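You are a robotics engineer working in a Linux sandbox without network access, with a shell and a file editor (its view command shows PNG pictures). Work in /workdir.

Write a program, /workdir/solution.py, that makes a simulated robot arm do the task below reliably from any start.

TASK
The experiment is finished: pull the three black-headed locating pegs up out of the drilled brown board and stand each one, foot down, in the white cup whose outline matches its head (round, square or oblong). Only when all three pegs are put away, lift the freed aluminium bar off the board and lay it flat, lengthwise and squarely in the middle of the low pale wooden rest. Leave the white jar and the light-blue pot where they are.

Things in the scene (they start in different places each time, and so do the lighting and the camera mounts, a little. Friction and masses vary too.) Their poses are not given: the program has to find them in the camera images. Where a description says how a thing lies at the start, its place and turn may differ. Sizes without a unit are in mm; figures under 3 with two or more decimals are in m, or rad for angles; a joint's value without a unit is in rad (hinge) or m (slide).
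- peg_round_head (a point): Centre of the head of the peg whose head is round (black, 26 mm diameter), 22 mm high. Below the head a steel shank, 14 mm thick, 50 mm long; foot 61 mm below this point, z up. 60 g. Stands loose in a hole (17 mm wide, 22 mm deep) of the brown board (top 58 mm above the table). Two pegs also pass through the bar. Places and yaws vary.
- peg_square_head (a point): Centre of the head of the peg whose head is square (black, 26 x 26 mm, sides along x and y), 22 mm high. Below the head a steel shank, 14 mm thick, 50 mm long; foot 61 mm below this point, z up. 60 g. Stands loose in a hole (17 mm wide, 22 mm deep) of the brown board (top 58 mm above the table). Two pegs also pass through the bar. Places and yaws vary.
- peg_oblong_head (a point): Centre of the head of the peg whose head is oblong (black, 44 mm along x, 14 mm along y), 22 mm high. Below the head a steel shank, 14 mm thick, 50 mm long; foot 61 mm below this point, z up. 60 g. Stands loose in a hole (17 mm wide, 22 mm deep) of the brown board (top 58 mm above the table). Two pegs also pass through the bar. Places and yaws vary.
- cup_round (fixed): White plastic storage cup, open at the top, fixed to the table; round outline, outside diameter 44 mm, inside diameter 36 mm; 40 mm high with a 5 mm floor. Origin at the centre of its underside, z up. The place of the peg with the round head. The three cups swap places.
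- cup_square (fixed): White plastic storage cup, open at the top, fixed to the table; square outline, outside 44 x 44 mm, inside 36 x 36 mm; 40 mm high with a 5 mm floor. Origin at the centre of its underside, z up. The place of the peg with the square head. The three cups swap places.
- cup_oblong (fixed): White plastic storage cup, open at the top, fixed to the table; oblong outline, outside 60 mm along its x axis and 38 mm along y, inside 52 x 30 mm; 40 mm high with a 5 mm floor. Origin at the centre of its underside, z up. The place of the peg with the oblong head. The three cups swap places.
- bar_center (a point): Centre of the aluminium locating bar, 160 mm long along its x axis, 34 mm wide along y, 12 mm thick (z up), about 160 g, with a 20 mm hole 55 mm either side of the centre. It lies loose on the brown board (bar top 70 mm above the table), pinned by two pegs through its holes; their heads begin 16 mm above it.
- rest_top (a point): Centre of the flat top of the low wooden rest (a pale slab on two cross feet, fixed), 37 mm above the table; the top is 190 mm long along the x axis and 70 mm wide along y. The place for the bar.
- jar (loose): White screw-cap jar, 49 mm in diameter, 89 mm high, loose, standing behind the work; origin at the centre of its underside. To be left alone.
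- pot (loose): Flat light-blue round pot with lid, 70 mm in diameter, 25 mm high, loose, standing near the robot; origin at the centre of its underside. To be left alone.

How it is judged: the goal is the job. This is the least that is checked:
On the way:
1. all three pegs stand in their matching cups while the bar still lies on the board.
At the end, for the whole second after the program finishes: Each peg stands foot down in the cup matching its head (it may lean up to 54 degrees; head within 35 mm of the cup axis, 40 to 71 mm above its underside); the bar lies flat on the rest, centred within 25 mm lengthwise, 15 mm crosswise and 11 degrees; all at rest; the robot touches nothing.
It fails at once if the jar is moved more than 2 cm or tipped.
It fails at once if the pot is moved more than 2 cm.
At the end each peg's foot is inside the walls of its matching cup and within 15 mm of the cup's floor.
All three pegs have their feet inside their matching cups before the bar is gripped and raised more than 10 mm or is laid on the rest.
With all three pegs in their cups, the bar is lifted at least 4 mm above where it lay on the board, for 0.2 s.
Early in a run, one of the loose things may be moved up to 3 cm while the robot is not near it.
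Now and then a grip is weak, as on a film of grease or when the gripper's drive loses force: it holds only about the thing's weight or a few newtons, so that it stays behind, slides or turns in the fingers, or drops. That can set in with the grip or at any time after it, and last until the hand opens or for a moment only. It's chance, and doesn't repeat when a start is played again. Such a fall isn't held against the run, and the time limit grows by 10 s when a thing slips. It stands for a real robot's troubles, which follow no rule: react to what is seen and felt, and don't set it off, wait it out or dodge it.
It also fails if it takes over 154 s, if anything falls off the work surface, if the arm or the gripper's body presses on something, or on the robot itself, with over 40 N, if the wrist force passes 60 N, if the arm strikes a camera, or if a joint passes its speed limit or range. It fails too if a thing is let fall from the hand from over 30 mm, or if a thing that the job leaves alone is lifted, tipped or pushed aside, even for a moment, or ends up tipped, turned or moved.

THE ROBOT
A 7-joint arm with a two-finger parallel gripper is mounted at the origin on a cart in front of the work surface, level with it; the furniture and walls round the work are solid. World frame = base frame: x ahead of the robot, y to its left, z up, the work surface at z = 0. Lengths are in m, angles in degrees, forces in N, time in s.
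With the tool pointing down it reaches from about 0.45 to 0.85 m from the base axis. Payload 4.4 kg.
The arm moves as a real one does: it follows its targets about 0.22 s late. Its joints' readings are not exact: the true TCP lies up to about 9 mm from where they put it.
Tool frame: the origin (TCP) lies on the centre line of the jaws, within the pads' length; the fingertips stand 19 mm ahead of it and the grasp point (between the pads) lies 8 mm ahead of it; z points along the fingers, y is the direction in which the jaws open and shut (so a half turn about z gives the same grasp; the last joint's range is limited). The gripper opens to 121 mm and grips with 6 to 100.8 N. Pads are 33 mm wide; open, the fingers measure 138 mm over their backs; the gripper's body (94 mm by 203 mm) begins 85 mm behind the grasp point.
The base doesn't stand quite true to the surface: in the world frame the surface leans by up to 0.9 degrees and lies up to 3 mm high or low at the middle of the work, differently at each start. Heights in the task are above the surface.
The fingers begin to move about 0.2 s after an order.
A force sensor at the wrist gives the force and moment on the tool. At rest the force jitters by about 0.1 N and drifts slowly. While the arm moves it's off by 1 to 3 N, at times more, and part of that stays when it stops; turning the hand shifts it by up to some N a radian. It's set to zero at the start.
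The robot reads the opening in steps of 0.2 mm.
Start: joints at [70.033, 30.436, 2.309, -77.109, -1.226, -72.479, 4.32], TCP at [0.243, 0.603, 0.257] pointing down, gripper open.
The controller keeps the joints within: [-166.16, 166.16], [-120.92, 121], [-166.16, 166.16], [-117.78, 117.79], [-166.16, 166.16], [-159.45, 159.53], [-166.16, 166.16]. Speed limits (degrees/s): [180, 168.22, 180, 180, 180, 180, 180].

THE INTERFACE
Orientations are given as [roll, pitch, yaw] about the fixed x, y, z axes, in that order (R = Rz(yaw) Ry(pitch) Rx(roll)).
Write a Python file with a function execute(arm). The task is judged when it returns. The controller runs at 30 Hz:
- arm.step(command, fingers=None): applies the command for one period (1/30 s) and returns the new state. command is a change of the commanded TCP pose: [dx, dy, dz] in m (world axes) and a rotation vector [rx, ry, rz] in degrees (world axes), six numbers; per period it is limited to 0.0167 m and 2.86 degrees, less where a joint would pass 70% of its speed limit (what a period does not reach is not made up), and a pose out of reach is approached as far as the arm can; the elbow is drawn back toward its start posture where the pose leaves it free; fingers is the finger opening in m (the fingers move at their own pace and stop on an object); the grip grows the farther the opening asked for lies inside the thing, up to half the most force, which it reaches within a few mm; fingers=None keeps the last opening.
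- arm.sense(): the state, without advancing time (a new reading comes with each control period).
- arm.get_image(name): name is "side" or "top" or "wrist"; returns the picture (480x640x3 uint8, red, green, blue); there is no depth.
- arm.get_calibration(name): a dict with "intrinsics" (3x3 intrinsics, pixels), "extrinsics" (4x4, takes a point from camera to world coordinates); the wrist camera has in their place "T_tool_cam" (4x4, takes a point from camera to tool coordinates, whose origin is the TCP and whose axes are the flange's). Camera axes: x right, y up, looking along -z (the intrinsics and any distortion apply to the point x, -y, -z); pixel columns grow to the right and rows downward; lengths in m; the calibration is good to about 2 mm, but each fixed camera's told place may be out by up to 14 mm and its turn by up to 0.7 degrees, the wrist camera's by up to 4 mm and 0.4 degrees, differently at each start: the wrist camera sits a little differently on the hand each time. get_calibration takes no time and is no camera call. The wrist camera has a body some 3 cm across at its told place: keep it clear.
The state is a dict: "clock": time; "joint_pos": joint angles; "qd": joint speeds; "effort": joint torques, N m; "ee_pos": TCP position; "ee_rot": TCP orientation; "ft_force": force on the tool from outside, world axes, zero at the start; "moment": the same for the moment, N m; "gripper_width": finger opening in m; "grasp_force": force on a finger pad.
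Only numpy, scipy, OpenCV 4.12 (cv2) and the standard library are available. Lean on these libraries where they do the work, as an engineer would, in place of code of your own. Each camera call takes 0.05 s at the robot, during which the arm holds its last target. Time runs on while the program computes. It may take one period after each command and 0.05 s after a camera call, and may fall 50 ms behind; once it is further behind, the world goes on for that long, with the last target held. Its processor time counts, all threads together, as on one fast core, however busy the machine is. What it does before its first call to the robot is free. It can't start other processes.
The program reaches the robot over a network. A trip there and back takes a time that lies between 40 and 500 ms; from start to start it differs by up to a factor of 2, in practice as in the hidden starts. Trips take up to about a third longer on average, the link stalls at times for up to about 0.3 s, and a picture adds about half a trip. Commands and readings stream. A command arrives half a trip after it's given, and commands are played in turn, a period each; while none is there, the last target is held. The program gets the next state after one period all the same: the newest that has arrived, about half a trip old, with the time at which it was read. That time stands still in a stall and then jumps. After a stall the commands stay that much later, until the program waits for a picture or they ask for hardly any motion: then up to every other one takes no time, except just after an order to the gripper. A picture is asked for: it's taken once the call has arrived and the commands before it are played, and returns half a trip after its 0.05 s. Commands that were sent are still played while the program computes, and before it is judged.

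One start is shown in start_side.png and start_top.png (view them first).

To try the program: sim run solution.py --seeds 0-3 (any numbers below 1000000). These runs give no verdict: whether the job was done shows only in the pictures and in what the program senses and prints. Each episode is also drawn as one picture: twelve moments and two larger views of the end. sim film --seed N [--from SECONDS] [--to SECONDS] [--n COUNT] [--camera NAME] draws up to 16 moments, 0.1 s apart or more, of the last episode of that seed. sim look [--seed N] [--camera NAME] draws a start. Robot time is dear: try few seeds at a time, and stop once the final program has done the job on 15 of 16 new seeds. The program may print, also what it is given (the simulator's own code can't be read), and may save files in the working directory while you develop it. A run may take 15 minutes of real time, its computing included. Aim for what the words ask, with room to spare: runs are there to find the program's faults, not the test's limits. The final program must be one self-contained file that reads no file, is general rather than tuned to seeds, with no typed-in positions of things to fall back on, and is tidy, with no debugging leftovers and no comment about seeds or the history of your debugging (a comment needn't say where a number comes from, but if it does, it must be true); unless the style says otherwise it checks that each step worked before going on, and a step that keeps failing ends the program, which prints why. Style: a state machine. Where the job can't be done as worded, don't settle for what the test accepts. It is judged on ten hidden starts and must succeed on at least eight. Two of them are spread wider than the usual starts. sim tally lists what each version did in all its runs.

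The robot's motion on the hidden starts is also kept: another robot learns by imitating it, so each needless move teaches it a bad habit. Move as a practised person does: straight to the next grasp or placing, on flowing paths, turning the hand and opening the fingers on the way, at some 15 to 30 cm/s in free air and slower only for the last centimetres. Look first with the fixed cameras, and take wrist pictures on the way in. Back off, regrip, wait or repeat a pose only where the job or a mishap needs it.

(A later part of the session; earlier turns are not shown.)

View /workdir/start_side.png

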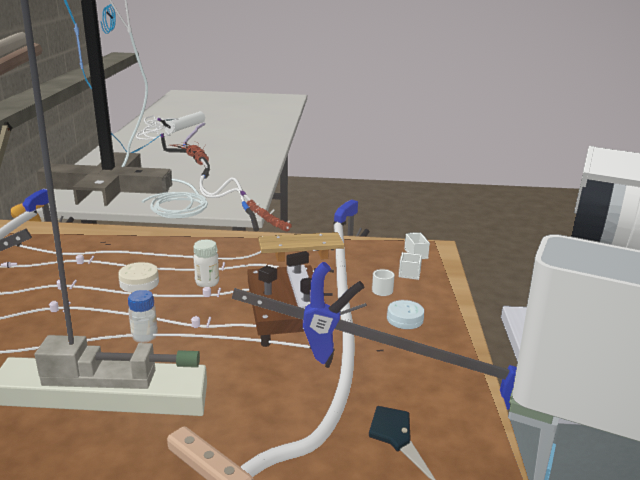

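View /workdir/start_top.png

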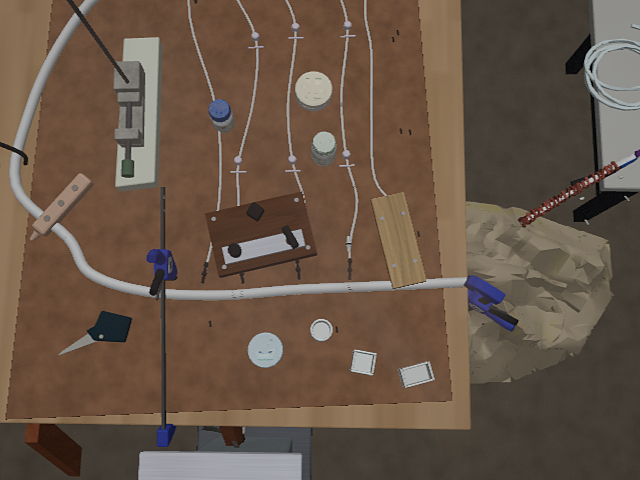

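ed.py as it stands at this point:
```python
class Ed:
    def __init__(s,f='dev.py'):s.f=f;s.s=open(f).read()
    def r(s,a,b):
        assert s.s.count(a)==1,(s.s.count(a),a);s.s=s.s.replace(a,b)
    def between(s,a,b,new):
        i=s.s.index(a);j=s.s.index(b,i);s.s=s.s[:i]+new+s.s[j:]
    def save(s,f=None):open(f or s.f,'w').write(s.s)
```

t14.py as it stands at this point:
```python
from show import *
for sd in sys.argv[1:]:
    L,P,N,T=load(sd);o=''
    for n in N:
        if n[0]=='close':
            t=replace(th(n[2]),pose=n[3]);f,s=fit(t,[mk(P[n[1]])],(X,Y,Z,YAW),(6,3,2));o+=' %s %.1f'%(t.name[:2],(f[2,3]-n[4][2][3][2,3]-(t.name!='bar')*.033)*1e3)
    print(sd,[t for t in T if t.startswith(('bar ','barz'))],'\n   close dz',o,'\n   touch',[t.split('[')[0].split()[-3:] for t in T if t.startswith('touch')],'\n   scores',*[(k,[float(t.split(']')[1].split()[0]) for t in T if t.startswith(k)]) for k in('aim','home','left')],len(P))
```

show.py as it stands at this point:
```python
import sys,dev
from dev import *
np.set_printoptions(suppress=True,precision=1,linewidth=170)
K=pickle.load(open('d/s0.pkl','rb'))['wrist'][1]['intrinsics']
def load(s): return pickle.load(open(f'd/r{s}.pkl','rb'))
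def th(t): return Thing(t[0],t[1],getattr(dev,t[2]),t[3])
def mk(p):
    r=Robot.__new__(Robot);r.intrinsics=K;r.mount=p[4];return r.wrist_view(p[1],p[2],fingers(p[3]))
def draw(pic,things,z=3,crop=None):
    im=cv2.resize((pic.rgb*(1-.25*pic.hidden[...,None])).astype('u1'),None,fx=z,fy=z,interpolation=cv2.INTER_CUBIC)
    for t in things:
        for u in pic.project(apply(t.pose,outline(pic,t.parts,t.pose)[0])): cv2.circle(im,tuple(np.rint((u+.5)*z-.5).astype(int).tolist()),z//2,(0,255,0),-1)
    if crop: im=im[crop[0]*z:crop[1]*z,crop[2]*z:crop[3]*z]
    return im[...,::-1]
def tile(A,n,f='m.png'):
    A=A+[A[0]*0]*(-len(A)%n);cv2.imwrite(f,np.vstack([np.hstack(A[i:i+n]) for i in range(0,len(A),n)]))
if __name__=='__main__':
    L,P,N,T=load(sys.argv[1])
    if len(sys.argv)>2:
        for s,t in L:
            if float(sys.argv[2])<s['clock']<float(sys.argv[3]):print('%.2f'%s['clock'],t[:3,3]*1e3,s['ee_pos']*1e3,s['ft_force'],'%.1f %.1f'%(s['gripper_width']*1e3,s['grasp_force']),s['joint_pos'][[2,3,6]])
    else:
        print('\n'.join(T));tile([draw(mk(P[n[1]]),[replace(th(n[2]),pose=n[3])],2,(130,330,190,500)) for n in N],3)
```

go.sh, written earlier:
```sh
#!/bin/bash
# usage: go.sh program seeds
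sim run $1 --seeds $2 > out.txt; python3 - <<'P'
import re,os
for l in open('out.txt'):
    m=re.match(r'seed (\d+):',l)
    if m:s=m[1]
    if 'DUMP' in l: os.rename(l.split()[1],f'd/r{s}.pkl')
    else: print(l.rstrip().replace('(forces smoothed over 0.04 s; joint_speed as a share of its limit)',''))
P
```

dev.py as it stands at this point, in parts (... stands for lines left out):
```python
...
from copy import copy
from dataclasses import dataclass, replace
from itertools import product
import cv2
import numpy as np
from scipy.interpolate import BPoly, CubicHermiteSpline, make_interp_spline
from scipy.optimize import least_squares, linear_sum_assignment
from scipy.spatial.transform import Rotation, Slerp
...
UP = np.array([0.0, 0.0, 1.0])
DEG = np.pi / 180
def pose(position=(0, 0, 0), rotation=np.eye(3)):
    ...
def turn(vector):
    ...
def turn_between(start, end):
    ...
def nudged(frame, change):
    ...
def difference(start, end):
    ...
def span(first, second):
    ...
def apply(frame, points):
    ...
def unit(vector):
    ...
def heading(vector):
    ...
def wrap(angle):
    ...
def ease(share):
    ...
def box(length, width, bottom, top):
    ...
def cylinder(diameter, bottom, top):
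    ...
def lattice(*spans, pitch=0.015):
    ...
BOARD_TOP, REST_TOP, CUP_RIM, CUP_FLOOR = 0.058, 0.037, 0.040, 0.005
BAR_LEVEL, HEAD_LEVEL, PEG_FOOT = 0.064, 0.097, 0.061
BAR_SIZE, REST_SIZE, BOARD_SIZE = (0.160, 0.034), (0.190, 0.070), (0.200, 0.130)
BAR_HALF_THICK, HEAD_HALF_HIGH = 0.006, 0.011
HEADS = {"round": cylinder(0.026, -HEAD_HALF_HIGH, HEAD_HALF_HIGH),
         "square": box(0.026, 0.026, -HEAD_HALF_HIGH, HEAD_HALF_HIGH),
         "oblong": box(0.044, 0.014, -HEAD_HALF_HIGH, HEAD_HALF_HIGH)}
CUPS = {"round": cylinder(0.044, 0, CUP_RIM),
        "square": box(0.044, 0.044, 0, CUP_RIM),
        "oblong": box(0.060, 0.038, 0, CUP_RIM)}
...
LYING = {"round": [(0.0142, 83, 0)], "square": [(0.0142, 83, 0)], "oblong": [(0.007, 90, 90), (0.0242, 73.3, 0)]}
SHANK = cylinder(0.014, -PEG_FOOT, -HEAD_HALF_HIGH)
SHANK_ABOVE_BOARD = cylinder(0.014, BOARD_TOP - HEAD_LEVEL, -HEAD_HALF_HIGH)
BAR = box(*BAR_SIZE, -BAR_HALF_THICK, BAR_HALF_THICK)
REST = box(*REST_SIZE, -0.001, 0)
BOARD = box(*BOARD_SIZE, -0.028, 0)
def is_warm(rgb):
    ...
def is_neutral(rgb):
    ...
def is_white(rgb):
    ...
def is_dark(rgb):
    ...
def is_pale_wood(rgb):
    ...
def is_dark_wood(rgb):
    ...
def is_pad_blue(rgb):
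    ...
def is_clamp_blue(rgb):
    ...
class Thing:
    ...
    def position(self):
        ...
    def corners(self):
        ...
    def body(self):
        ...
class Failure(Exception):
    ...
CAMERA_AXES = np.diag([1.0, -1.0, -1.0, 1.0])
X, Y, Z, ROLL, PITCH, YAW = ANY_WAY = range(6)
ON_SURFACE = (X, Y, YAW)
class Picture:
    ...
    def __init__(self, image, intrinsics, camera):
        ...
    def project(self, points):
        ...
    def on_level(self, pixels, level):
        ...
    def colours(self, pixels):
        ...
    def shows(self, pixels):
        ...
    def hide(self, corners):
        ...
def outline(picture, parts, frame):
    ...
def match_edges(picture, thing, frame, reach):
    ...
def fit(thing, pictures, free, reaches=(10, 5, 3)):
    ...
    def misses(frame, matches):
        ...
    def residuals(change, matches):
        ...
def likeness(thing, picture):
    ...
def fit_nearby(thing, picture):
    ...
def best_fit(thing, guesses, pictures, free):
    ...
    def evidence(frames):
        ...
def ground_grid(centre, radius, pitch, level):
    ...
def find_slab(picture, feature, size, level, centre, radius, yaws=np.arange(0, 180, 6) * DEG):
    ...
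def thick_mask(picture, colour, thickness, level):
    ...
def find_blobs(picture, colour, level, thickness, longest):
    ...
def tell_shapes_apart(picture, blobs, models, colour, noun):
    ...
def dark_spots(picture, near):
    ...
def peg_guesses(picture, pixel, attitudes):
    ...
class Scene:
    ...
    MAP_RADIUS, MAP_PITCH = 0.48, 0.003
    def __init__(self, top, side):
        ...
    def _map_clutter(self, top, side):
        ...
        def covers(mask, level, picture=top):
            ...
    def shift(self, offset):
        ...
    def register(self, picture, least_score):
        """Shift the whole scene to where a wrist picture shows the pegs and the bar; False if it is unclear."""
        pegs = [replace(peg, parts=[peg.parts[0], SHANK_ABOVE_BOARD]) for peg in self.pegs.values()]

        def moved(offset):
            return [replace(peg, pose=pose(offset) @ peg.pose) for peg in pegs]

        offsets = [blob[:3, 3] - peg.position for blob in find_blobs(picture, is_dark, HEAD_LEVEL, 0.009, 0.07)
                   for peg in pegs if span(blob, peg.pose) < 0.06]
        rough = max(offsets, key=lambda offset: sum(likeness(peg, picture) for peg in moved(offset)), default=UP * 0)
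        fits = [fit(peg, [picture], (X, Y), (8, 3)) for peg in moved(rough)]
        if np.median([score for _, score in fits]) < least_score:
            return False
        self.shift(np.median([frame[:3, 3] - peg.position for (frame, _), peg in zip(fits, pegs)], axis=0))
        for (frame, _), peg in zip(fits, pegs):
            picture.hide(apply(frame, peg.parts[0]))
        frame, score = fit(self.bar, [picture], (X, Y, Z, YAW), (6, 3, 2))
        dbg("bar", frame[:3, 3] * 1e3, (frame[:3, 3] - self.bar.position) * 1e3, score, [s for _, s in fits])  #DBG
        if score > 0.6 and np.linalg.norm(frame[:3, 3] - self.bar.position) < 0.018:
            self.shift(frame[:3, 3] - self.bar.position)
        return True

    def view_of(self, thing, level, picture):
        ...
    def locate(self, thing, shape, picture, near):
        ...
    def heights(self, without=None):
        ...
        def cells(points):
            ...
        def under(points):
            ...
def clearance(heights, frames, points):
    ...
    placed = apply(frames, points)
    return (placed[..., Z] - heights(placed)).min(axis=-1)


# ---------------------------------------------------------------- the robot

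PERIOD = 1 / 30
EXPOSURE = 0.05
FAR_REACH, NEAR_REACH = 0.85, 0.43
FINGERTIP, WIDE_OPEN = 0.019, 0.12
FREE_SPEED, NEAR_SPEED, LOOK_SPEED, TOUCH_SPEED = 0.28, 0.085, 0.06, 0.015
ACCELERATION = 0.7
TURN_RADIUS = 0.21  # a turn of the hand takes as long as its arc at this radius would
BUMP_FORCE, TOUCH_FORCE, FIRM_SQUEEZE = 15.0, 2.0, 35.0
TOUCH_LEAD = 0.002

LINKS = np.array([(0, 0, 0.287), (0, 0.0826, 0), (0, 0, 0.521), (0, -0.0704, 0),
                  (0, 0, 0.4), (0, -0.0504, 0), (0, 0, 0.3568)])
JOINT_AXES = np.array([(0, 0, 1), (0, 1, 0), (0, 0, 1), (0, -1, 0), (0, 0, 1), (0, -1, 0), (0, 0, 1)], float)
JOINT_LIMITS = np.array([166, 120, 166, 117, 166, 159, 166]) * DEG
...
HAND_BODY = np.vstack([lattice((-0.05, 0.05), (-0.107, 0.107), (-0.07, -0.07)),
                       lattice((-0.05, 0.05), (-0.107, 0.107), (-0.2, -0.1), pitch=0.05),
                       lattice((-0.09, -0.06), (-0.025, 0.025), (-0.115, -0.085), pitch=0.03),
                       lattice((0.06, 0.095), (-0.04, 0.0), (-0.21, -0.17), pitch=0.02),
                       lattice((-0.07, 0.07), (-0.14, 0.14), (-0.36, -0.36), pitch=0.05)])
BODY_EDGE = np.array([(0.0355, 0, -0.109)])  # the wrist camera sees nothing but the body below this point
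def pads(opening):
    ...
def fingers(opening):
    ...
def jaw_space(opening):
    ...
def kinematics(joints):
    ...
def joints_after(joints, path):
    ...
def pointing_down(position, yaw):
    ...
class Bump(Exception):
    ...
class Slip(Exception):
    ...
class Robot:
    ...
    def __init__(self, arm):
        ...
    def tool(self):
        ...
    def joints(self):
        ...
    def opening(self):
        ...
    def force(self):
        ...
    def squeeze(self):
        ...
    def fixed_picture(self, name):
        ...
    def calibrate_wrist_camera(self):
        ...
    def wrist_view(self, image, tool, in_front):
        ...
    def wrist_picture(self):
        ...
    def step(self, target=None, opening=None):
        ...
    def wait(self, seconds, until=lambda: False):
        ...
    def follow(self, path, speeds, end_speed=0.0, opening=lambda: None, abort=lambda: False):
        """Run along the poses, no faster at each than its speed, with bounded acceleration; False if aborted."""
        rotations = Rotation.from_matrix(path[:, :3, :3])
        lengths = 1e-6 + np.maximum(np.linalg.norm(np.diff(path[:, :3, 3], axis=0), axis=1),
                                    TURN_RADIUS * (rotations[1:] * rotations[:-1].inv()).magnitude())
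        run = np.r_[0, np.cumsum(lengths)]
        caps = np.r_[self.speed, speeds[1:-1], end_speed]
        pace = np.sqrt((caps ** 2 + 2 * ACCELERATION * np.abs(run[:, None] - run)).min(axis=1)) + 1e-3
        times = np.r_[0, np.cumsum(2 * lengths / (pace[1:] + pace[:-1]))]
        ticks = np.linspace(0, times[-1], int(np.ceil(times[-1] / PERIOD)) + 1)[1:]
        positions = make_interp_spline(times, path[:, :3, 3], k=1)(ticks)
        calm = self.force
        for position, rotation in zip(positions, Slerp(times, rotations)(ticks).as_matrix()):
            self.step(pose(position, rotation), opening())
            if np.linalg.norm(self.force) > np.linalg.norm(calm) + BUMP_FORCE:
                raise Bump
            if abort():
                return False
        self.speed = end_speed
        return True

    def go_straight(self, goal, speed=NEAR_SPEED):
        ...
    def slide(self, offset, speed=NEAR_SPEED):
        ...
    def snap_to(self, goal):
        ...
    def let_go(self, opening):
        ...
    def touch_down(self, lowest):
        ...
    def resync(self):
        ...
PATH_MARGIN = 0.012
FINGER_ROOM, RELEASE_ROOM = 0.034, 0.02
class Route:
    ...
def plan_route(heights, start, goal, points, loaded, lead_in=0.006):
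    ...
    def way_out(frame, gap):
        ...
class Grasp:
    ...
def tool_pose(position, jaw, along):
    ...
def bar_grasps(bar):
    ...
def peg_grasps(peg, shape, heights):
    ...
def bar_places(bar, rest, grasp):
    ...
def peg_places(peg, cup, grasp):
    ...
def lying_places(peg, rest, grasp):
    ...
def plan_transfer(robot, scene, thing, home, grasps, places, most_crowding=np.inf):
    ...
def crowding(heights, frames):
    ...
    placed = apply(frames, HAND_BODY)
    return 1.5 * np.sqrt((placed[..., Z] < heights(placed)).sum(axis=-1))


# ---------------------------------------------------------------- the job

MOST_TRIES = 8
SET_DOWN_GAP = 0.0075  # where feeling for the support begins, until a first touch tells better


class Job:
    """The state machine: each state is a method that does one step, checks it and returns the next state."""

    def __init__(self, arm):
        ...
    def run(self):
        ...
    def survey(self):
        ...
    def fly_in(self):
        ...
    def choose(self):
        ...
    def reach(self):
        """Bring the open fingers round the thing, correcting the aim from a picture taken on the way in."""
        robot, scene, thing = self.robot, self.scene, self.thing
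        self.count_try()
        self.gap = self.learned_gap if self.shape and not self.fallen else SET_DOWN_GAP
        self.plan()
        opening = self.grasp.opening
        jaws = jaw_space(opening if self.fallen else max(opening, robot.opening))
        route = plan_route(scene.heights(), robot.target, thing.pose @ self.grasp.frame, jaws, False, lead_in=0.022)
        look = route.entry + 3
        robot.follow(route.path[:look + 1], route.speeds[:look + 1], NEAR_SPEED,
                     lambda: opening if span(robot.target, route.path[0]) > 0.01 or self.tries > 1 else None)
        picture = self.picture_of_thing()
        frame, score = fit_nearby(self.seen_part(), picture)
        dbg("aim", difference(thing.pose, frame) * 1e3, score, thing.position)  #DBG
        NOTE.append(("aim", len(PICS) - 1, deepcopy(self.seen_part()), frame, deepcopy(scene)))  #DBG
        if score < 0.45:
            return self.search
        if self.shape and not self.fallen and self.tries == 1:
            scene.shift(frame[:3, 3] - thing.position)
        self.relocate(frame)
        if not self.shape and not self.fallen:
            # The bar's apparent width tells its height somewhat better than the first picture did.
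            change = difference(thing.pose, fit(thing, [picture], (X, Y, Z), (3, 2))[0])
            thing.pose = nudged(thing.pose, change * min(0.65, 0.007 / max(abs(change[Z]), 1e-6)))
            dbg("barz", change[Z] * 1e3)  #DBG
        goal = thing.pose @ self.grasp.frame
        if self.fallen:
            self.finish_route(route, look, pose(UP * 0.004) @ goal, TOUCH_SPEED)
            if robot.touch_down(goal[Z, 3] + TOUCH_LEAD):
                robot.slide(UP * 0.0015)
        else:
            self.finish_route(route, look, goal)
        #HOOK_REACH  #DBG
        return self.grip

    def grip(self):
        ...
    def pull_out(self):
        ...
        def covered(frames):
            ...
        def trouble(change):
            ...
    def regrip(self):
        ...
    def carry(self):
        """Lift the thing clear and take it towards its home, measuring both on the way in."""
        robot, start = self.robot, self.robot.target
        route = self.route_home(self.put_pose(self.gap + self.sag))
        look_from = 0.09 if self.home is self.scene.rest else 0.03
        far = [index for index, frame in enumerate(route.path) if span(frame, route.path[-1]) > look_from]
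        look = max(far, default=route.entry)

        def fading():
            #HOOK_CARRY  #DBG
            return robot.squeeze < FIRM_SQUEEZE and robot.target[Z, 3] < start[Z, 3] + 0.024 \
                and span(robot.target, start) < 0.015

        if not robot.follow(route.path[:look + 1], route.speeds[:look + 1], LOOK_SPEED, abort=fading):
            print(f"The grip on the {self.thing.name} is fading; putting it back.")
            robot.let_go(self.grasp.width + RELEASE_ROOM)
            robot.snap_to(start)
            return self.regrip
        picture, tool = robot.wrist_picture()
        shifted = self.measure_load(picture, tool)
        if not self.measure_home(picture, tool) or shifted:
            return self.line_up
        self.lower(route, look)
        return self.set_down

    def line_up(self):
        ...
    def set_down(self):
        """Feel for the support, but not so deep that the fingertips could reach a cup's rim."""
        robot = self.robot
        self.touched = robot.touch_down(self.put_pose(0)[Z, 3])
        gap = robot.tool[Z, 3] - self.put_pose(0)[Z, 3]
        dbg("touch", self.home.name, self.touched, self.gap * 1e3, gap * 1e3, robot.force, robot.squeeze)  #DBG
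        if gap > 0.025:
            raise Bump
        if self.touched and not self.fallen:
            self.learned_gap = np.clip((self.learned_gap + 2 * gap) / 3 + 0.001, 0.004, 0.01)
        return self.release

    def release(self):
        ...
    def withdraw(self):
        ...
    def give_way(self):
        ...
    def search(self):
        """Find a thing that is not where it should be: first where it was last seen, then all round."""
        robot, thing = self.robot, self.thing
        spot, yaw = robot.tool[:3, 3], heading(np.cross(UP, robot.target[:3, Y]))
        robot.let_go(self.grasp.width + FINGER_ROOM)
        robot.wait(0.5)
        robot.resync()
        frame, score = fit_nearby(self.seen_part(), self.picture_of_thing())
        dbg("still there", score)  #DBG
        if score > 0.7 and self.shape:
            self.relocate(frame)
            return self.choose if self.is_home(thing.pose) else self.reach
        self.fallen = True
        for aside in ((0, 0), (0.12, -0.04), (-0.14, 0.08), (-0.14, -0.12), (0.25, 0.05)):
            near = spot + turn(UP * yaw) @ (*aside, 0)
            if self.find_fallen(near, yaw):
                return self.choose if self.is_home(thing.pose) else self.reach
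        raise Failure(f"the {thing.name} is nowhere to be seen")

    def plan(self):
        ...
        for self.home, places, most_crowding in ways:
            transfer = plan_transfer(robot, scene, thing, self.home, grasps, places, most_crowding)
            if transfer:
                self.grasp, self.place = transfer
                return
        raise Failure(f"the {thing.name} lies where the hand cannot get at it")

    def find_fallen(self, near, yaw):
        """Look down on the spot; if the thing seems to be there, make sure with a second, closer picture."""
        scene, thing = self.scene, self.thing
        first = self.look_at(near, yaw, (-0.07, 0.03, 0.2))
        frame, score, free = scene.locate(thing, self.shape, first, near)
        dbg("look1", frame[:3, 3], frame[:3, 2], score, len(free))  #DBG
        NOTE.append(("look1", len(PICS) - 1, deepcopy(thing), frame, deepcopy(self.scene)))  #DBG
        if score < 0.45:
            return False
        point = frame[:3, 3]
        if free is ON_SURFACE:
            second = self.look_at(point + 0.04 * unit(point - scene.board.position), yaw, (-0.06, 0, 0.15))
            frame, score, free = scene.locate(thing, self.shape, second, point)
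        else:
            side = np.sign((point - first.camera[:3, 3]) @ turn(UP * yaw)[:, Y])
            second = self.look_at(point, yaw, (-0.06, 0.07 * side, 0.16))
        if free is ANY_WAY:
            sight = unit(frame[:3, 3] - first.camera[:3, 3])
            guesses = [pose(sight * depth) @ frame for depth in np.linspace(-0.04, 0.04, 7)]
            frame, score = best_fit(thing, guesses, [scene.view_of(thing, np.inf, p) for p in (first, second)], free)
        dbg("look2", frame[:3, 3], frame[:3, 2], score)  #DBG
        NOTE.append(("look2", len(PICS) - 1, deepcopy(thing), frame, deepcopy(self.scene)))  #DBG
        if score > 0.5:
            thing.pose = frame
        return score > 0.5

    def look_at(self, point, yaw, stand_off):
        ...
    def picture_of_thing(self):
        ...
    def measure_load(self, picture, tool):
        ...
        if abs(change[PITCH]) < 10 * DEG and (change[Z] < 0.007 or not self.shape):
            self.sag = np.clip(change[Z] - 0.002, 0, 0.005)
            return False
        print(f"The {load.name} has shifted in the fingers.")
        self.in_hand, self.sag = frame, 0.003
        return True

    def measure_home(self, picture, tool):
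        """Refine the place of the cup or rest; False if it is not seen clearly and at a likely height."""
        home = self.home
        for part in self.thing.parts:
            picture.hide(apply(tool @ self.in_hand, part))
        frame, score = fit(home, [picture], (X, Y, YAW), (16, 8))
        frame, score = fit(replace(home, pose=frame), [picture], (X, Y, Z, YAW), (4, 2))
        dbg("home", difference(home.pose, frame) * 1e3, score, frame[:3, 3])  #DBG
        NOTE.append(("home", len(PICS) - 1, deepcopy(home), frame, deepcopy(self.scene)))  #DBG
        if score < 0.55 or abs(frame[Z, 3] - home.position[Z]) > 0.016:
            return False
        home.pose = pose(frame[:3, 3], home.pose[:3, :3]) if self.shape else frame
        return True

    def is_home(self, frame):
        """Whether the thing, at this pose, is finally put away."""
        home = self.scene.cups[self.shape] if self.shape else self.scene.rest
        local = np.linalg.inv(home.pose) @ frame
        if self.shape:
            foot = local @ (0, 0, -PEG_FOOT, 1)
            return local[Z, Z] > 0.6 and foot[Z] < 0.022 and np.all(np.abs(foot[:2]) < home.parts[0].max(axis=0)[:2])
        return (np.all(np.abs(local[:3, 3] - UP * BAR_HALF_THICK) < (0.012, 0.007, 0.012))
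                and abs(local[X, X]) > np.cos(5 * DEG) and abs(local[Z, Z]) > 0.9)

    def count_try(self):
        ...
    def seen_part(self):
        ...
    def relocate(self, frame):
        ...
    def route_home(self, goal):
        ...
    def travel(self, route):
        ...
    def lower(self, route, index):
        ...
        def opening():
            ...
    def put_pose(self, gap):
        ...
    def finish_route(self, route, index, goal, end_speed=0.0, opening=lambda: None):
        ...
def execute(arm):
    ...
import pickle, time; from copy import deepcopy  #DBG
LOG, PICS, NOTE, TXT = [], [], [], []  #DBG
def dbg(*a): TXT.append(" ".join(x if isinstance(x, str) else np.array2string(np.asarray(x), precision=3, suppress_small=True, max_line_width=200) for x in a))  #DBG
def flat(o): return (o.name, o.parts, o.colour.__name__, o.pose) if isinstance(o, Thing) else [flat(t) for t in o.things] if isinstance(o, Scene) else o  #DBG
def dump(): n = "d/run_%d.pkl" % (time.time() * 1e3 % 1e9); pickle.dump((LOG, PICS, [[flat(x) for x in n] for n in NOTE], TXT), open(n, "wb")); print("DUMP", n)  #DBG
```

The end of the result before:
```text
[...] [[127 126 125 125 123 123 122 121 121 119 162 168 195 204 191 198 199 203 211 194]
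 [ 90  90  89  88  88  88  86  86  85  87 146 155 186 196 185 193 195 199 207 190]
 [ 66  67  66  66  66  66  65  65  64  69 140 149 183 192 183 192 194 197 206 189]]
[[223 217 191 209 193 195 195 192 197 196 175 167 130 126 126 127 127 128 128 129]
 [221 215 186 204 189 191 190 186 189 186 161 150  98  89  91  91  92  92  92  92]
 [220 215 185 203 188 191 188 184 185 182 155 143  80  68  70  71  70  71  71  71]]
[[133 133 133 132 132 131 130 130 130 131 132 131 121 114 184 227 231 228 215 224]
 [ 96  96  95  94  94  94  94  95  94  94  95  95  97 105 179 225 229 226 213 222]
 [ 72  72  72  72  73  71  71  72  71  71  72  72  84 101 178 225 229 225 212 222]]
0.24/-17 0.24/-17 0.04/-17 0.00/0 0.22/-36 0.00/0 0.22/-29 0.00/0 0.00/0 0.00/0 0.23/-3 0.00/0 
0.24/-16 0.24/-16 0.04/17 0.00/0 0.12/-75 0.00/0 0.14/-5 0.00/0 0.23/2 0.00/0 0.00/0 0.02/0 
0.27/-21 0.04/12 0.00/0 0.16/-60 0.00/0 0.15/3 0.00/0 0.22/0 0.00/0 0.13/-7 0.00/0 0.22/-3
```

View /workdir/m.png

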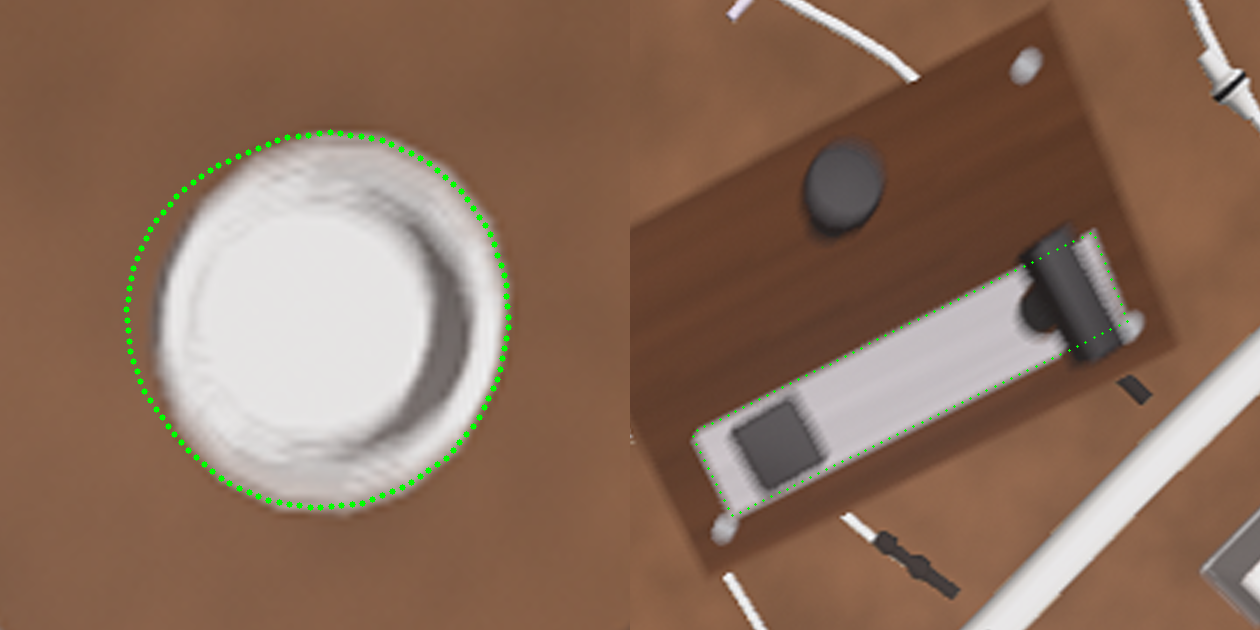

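```bash
cd /workdir; python3 - <<'E'
from ed import *
e=Ed()
e.r('''        caps = np.r_[self.speed, speeds[1:-1], end_speed]
''','''        caps = np.r_[self.speed, speeds[1:]]
        caps[run >= run[-1] - end_speed * ARM_LAG] = end_speed  # so that the arm itself has slowed by the end
''')
e.r("EXPOSURE = 0.05\n","EXPOSURE, ARM_LAG = 0.05, 0.22\n")
e.r("0.28, 0.085, 0.06, 0.015","0.28, 0.085, 0.075, 0.02")
e.r("self.scene.rest else 0.03","self.scene.rest else 0.033")
e.r("            self.shift(frame[:3, 3] - self.bar.position)\n","            self.shift(frame[:3, 3] - self.bar.position - UP * BAR_GLARE)\n")
e.r("HEADS = {","BAR_GLARE = 0.0018  # the bright bar looks a little larger than it is, and so this much higher\nHEADS = {")
e.between("            # The bar's apparent width","            dbg(\"barz\"",'''            # The bar's apparent width is a second measure of its height, as good as the first.
            change = difference(thing.pose, pose(-UP * BAR_GLARE) @ fit(thing, [picture], (X, Y, Z), (3, 2))[0])
            thing.pose = nudged(thing.pose, np.clip(change / 2, -0.004, 0.004))
''')
e.between("    def measure_home","    def is_home",'''    def measure_home(self, picture, tool, least_score=0.55):
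        """Refine the place of the cup or rest; False if it is not seen clearly and at a likely height."""
        home = self.home
        for part in self.thing.parts:
            picture.hide(apply(tool @ self.in_hand, part))
        level, _ = fit(home, [picture], ON_SURFACE, (16, 8))
        scaled, score = fit(replace(home, pose=level), [picture], (X, Y, Z, YAW), (5, 3))
        dbg("home", difference(home.pose, scaled) * 1e3, score, scaled[:3, 3])  #DBG
        NOTE.append(("home", len(PICS) - 1, deepcopy(home), scaled, deepcopy(self.scene)))  #DBG
        if score < least_score or abs(scaled[Z, 3] - level[Z, 3]) > 0.02:
            return False
        # Its apparent size tells its height only a little better than the level of the board does.
        sight = picture.camera[:3, 3] - scaled[:3, 3]
        position = scaled[:3, 3] + sight / sight[Z] * 0.4 * (level[Z, 3] - scaled[Z, 3])
        home.pose = pose(position, (home.pose if self.shape else scaled)[:3, :3])
        return True

''')
e.r('''        shifted = self.measure_load(picture, tool)
        if not self.measure_home(picture, tool) or shifted:
            return self.line_up
''','''        if self.measure_load(picture, tool):
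            return self.line_up
        if not (self.measure_home(picture, tool, 0.72) or self.measure_home(*robot.wrist_picture())):
            return self.line_up
''')
e.r("SET_DOWN_GAP = 0.0075","SET_DOWN_GAP = 0.005")
e.r("robot.touch_down(self.put_pose(0)[Z, 3])","robot.touch_down(self.put_pose(-0.003)[Z, 3])")
e.r("+ 0.001, 0.004, 0.01)","+ 0.0005, 0.002, 0.008)")
e.between("        frame, score = fit_nearby(self.seen_part(), self.picture_of_thing())\n        dbg(\"still","    def plan(",'''        if self.still_there(robot.wrist_picture()[0]):
            return self.choose if self.is_home(thing.pose) else self.reach
        for aside in ((0, 0), (0.12, -0.04), (-0.14, 0.08), (-0.14, -0.12), (0.25, 0.05)):
            near = spot + turn(UP * yaw) @ (*aside, 0)
            picture = self.look_at(near, yaw, (-0.07, 0.03, 0.2))
            if self.still_there(picture) or self.find_fallen(picture, near, yaw):
                return self.choose if self.is_home(thing.pose) else self.reach
        raise Failure(f"the {thing.name} is nowhere to be seen")

    def still_there(self, picture):
        """Whether a peg is about where, and just as, it was last seen."""
        frame, score = fit_nearby(self.seen_part(), self.scene.view_of(self.thing, self.thing.position[Z], picture))
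        dbg("still there", score)  #DBG
        found = self.shape and score > 0.7 and picture.shows(picture.project(self.thing.corners())).mean() > 0.7
        if found:
            self.relocate(frame)
        return found

''')
e.r('''    def find_fallen(self, near, yaw):
        """Look down on the spot; if the thing seems to be there, make sure with a second, closer picture."""''','''    def find_fallen(self, first, near, yaw):
        """If the first picture seems to show the thing near the spot, make sure with a second, closer one."""''')
e.r("        first = self.look_at(near, yaw, (-0.07, 0.03, 0.2))\n","")
e.r("            thing.pose = frame\n        return score > 0.5","            thing.pose, self.fallen = frame, True\n        return score > 0.5")
e.save()
E
./go.sh dev.py 15,18-24; python3 t14.py 15 18 19 20 21 22 23 24
```

```text
seed 15: ran (38.38 s, 0.36 s of it while the program computed)
  peaks : {'wrist_N': 15.15, 'joint_speed': 0.45}
  printed:
    Done: the pegs stand in their cups and the bar lies on the rest.
seed 18: ran (36.56 s, 0.38 s of it while the program computed)
  peaks : {'wrist_N': 18.74, 'joint_speed': 0.36}
  printed:
    Done: the pegs stand in their cups and the bar lies on the rest.
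seed 19: ran (37.55 s, 0.39 s of it while the program computed)
  peaks : {'wrist_N': 17.45, 'joint_speed': 0.45}
  printed:
    Done: the pegs stand in their cups and the bar lies on the rest.
seed 20: ran (35.8 s, 0.22 s of it while the program computed)
  peaks : {'wrist_N': 18.49, 'joint_speed': 0.43}
  printed:
    The grip on the round peg is fading; putting it back.
    Done: the pegs stand in their cups and the bar lies on the rest.
seed 21: ran (35.76 s, 0.32 s of it while the program computed)
  peaks : {'wrist_N': 19.02, 'joint_speed': 0.3}
  printed:
    The grip on the bar is fading; putting it back.
    Done: the pegs stand in their cups and the bar lies on the rest.
seed 22: ran (38.37 s, 0.34 s of it while the program computed)
  peaks : {'wrist_N': 12.24, 'joint_speed': 0.43}
  printed:
    The grip on the square peg is fading; putting it back.
    The grip on the oblong peg is fading; putting it back.
    Done: the pegs stand in their cups and the bar lies on the rest.
seed 23: ran (34.09 s, 0.3 s of it while the program computed)
  peaks : {'wrist_N': 16.96, 'joint_speed': 0.33}
  printed:
    Done: the pegs stand in their cups and the bar lies on the rest.
seed 24: ran (35.48 s, 0.44 s of it while the program computed)
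  peaks : {'wrist_N': 14.27, 'joint_speed': 0.44}
  printed:
    Done: the pegs stand in their cups and the bar lies on the rest.
seed 15 drawn, picture: /workdir/pics/film_45_15.png
seed 18 drawn, picture: /workdir/pics/film_45_18.png
seed 19 drawn, picture: /workdir/pics/film_45_19.png
seed 20 drawn, picture: /workdir/pics/film_45_20.png
seed 21 drawn, picture: /workdir/pics/film_45_21.png
seed 22 drawn, picture: /workdir/pics/film_45_22.png
seed 23 drawn, picture: /workdir/pics/film_45_23.png
seed 24 drawn, picture: /workdir/pics/film_45_24.png
8 run
15 ['bar [562.768 -66.138  61.639] [-0.461 -1.454 -2.361] 0.958 [0.545 0.842 0.656]', 'barz 4.037'] 
   close dz  ob -3.1 ro -5.4 sq -3.0 ba 1.0 
   touch [['True', '5.', '3.05'], ['True', '4.2', '0.769'], ['True', '2.412', '-0.763'], ['True', '5.', '2.476']] 
   scores ('aim', [0.771, 0.845, 0.8, 0.804]) ('home', [0.978, 0.904, 0.957, 0.865]) ('left', [0.777, 0.676, 0.817, 0.969]) 18
18 ['bar [544.428 -73.901  66.025] [-0.919 -0.688  2.025] 0.975 [0.9   0.819 0.776]', 'barz 1.769'] 
   close dz  ob -8.0 sq -4.5 ro -5.3 ba 1.6 
   touch [['True', '5.', '0.083'], ['True', '2.222', '0.308'], ['True', '2.', '1.293'], ['True', '5.', '3.039']] 
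   scores ('aim', [0.789, 0.763, 0.908, 0.945]) ('home', [0.98, 0.978, 0.977, 0.929]) ('left', [0.781, 0.894, 0.741, 0.956]) 17
19 ['bar [546.721 -60.465  66.782] [-0.37  -0.786  2.782] 0.968 [0.849 0.79  0.8  ]', 'barz 0.636'] 
   close dz  ro -9.5 sq -6.6 ob -11.4 ba 0.5 
   touch [['True', '5.', '1.5'], ['True', '3.167', '0.518'], ['False', '2.', '-3.055'], ['True', '5.', '4.162']] 
   scores ('aim', [0.89, 0.623, 0.696, 0.959]) ('home', [0.935, 0.954, 0.924, 0.892]) ('left', [0.802, 0.877, 0.733, 0.954]) 17
20 ['bar [536.181 -96.573  62.952] [-0.445  1.593 -1.048] 0.942 [0.898 0.849 0.771]', 'barz 1.966'] 
   close dz  ob -6.0 sq -2.9 ro -4.5 ro -5.2 ba 2.3 
   touch [['True', '5.', '0.219'], ['True', '2.313', '0.848'], ['True', '2.', '1.369'], ['True', '5.', '6.638']] 
   scores ('aim', [0.888, 0.852, 0.793, 0.926]) ('home', [0.977, 0.977, 0.982, 0.84]) ('left', [0.708, 0.9, 0.797, 0.952]) 19
21 ['bar [568.077 -80.347  64.104] [-0.467 -1.16   0.104] 0.97 [0.806 0.803 0.693]', 'barz 2.83'] 
   close dz  ro -5.6 ob -13.1 sq -7.0 ba 1.7 ba 1.2 
   touch [['True', '5.', '5.922'], ['True', '6.115', '4.635'], ['True', '5.628', '2.493'], ['True', '5.', '5.019']] 
   scores ('aim', [0.901, 0.775, 0.778, 0.89]) ('home', [0.946, 0.939, 0.968, 0.952]) ('left', [0.556, 0.695, 0.722, 0.948]) 19
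22 ['bar [ 543.203 -119.522   61.649] [-1.011 -0.035 -2.351] 0.945 [0.781 0.822 0.619]', 'barz 2.699'] 
   close dz  ro -5.1 sq -5.5 sq 84.3 ob -5.0 ob -12.9 ba 1.7 
   touch [['True', '5.', '3.461'], ['True', '4.474', '1.634'], ['True', '3.081', '4.25'], ['True', '5.', '3.892']] 
   scores ('aim', [0.903, 0.8, 0.678, 0.91]) ('home', [0.969, 0.972, 0.95, 0.932]) ('left', [0.817, 0.823, 0.673, 0.92]) 21
23 ['bar [561.109 -78.424  64.682] [-0.659 -0.406  0.682] 0.966 [0.869 0.778 0.796]', 'barz 2.807'] 
   close dz  sq -5.9 ob -2.6 ro -4.5 ba 2.4 
   touch [['True', '5.', '2.788'], ['True', '4.026', '2.538'], ['True', '3.534', '3.753'], ['True', '5.', '3.924']] 
   scores ('aim', [0.773, 0.706, 0.918, 0.89]) ('home', [0.979, 0.977, 0.973, 0.962]) ('left', [0.931, 0.676, 0.784, 0.961]) 17
24 ['bar [ 540.458 -103.172   69.476] [ 0.06  -1.081  5.476] 0.921 [0.871 0.686 0.865]', 'barz -1.052'] 
   close dz  ro -11.3 ob -8.6 sq -8.3 ba -0.2 
   touch [['True', '5.', '3.615'], ['True', '4.576', '1.561'], ['True', '3.066', '0.546'], ['True', '5.', '2.75']] 
   scores ('aim', [0.896, 0.774, 0.677, 0.99]) ('home', [0.966, 0.978, 0.954, 0.952]) ('left', [0.751, 0.857, 0.819, 0.933]) 17
```

```bash
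cd /workdir; cat > ends.py <<'E'
import sys,glob,cv2,numpy as np,os
A=[]
for s in sys.argv[1:]:
    im=cv2.imread(max(glob.glob(f'pics/film_*_{s}.png'),key=os.path.getmtime));a=np.hstack([im[675:975,170:470],cv2.resize(im[850:1075,850:1075],(300,300),interpolation=cv2.INTER_CUBIC)]);cv2.putText(a,s,(5,290),0,.8,(0,255,255),2);A.append(a)
A+=[A[0]*0]*(-len(A)%3);cv2.imwrite('m2.png',np.vstack([np.hstack(A[i:i+3]) for i in range(0,len(A),3)]))
E
python3 ends.py 15 18 19 20 21 22 23 24; cat > pl.py <<'E'
from show import *
A=[]
for sd in sys.argv[1:]:
    L,P,N,T=load(sd);im=np.full((480,1900,3),255,'u1');t=np.array([s['clock'] for s,_ in L]);p=np.array([s['ee_pos'] for s,_ in L]);v=np.array([np.linalg.norm((kinematics(s['joint_pos']*DEG)[1]@s['qd']*DEG)[:3]) for s,_ in L]);y=np.unwrap([s['ee_rot'][2]*DEG for s,_ in L])
    for x,yy,c in((t*37,470-p[:,2]*1600,(255,0,0)),(t*37,470-v*700,(0,0,255)),(t*37,80-y*45,(0,150,0)),(1700-p[:,1]*450,400-p[:,0]*450,(0,0,0))):cv2.polylines(im,[np.c_[x,yy].astype('i4')],0,c,1,16)
    A.append(im)
tile(A,1)
E
python3 pl.py 18 19 23
```

View /workdir/m.png

View /workdir/m2.png

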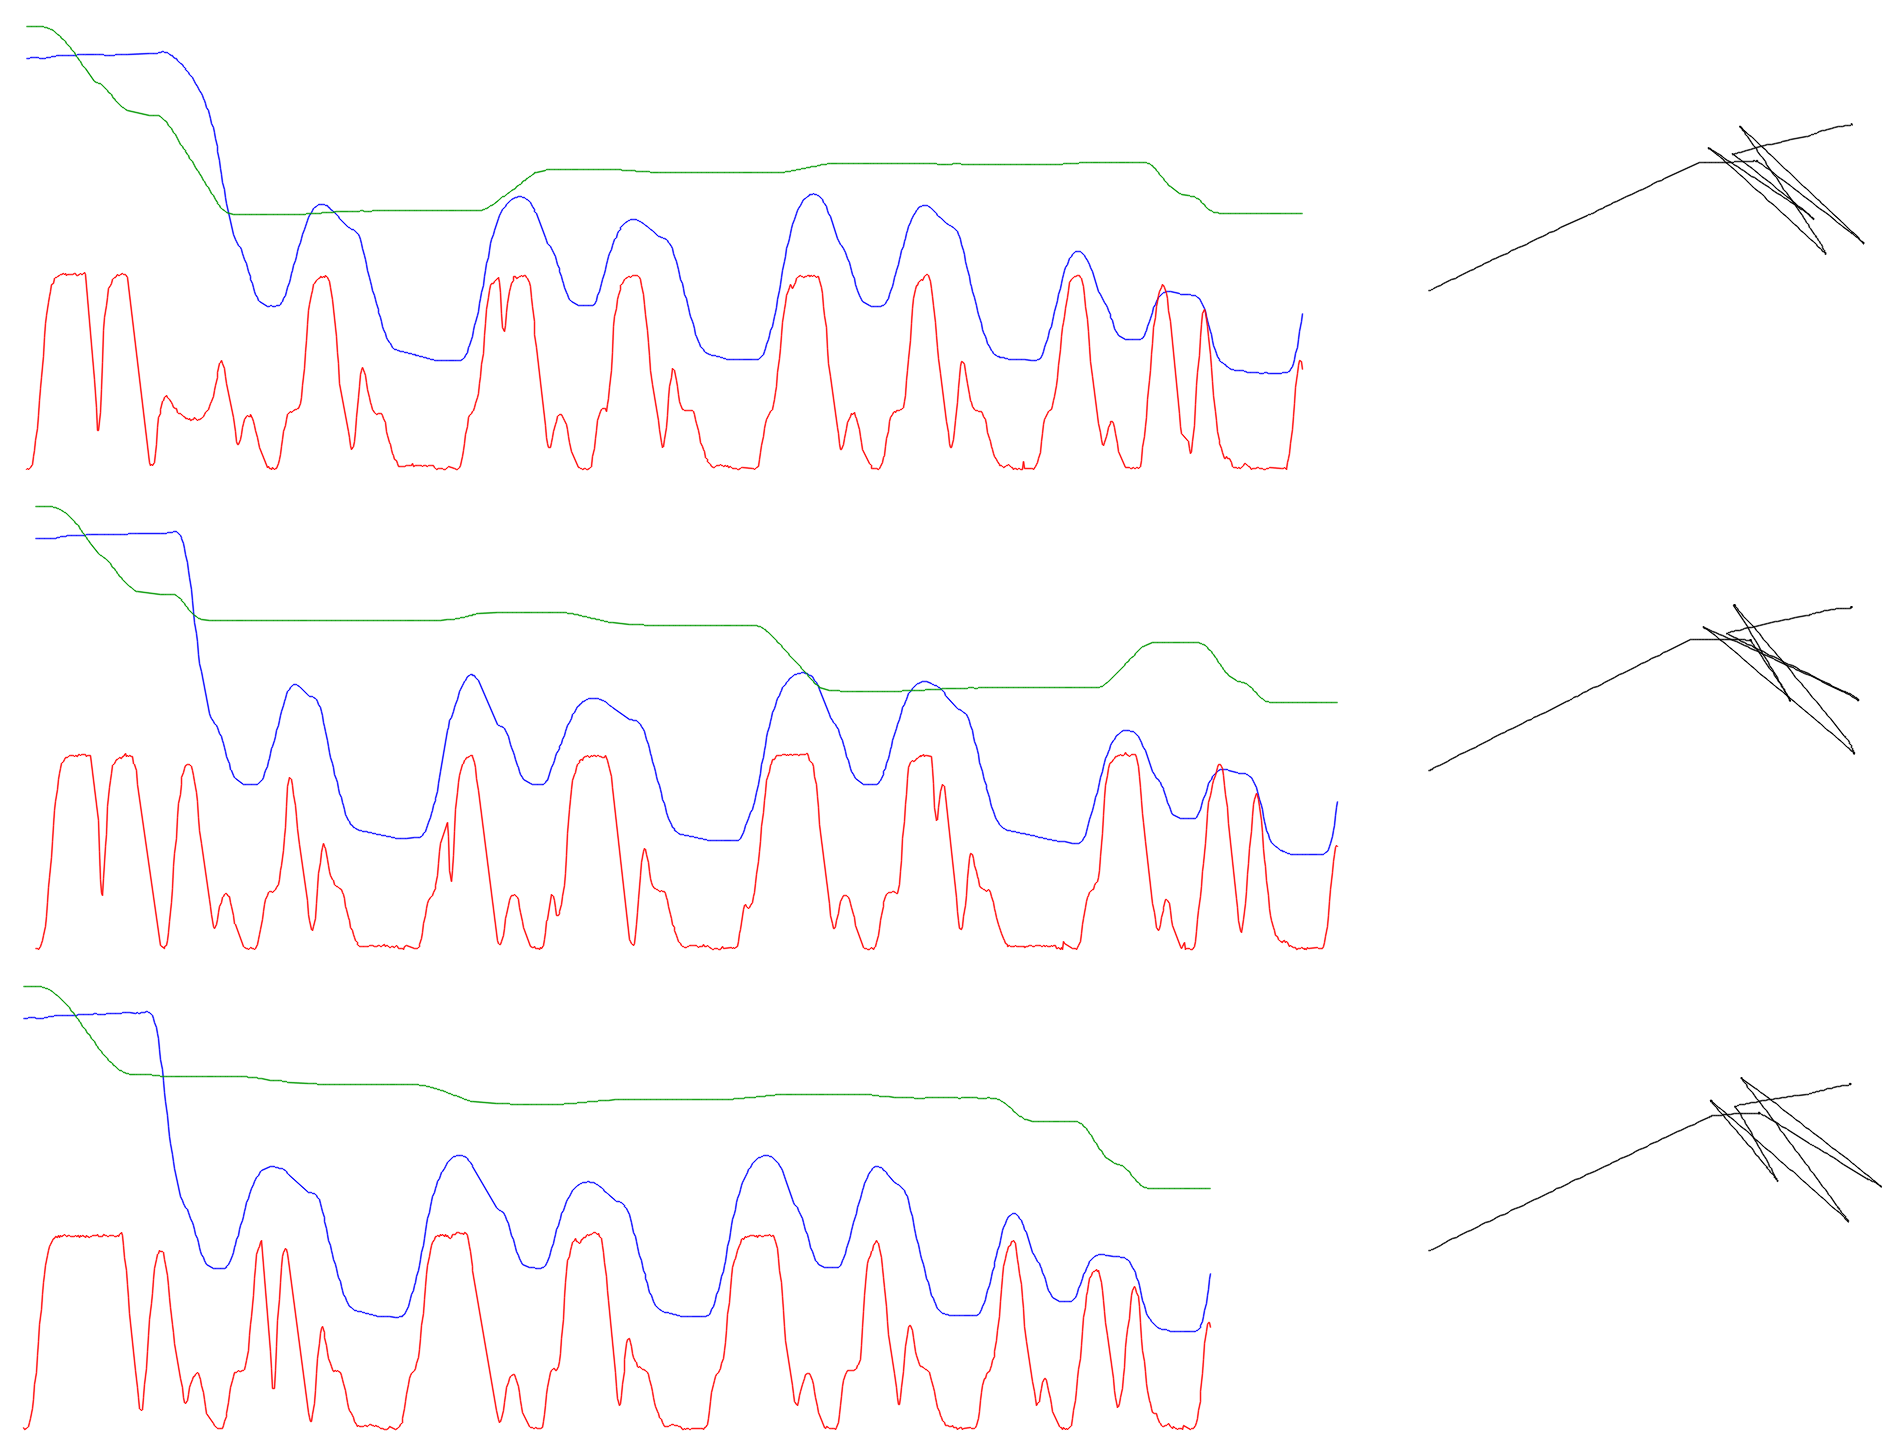

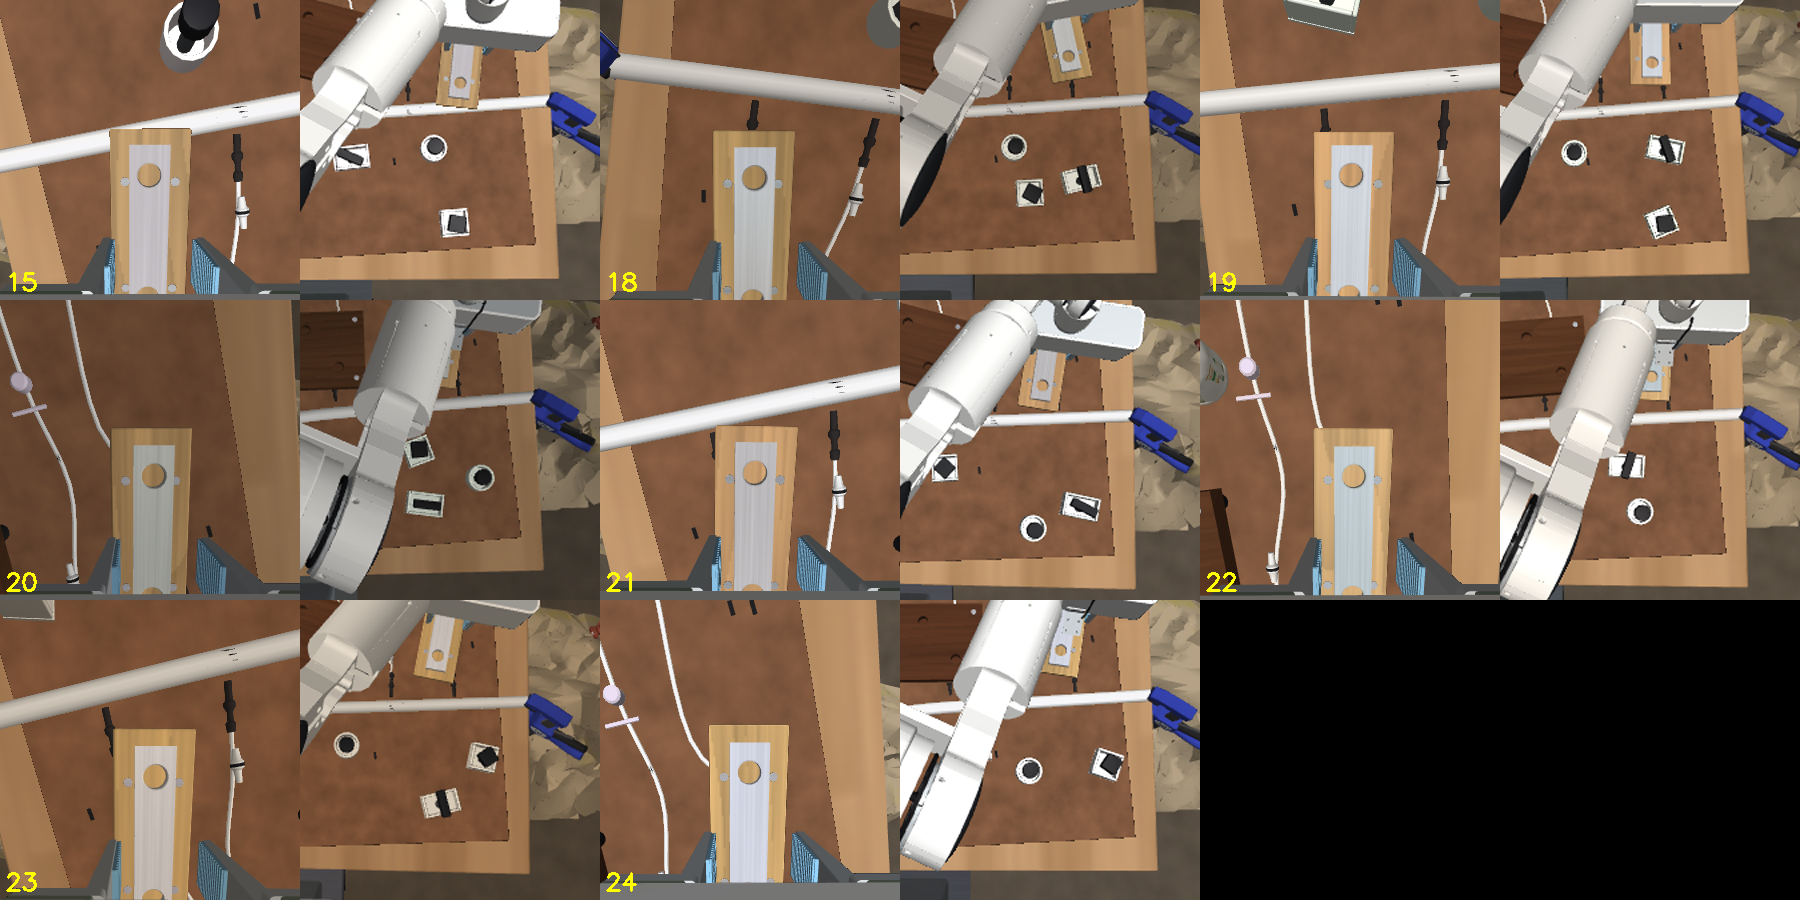

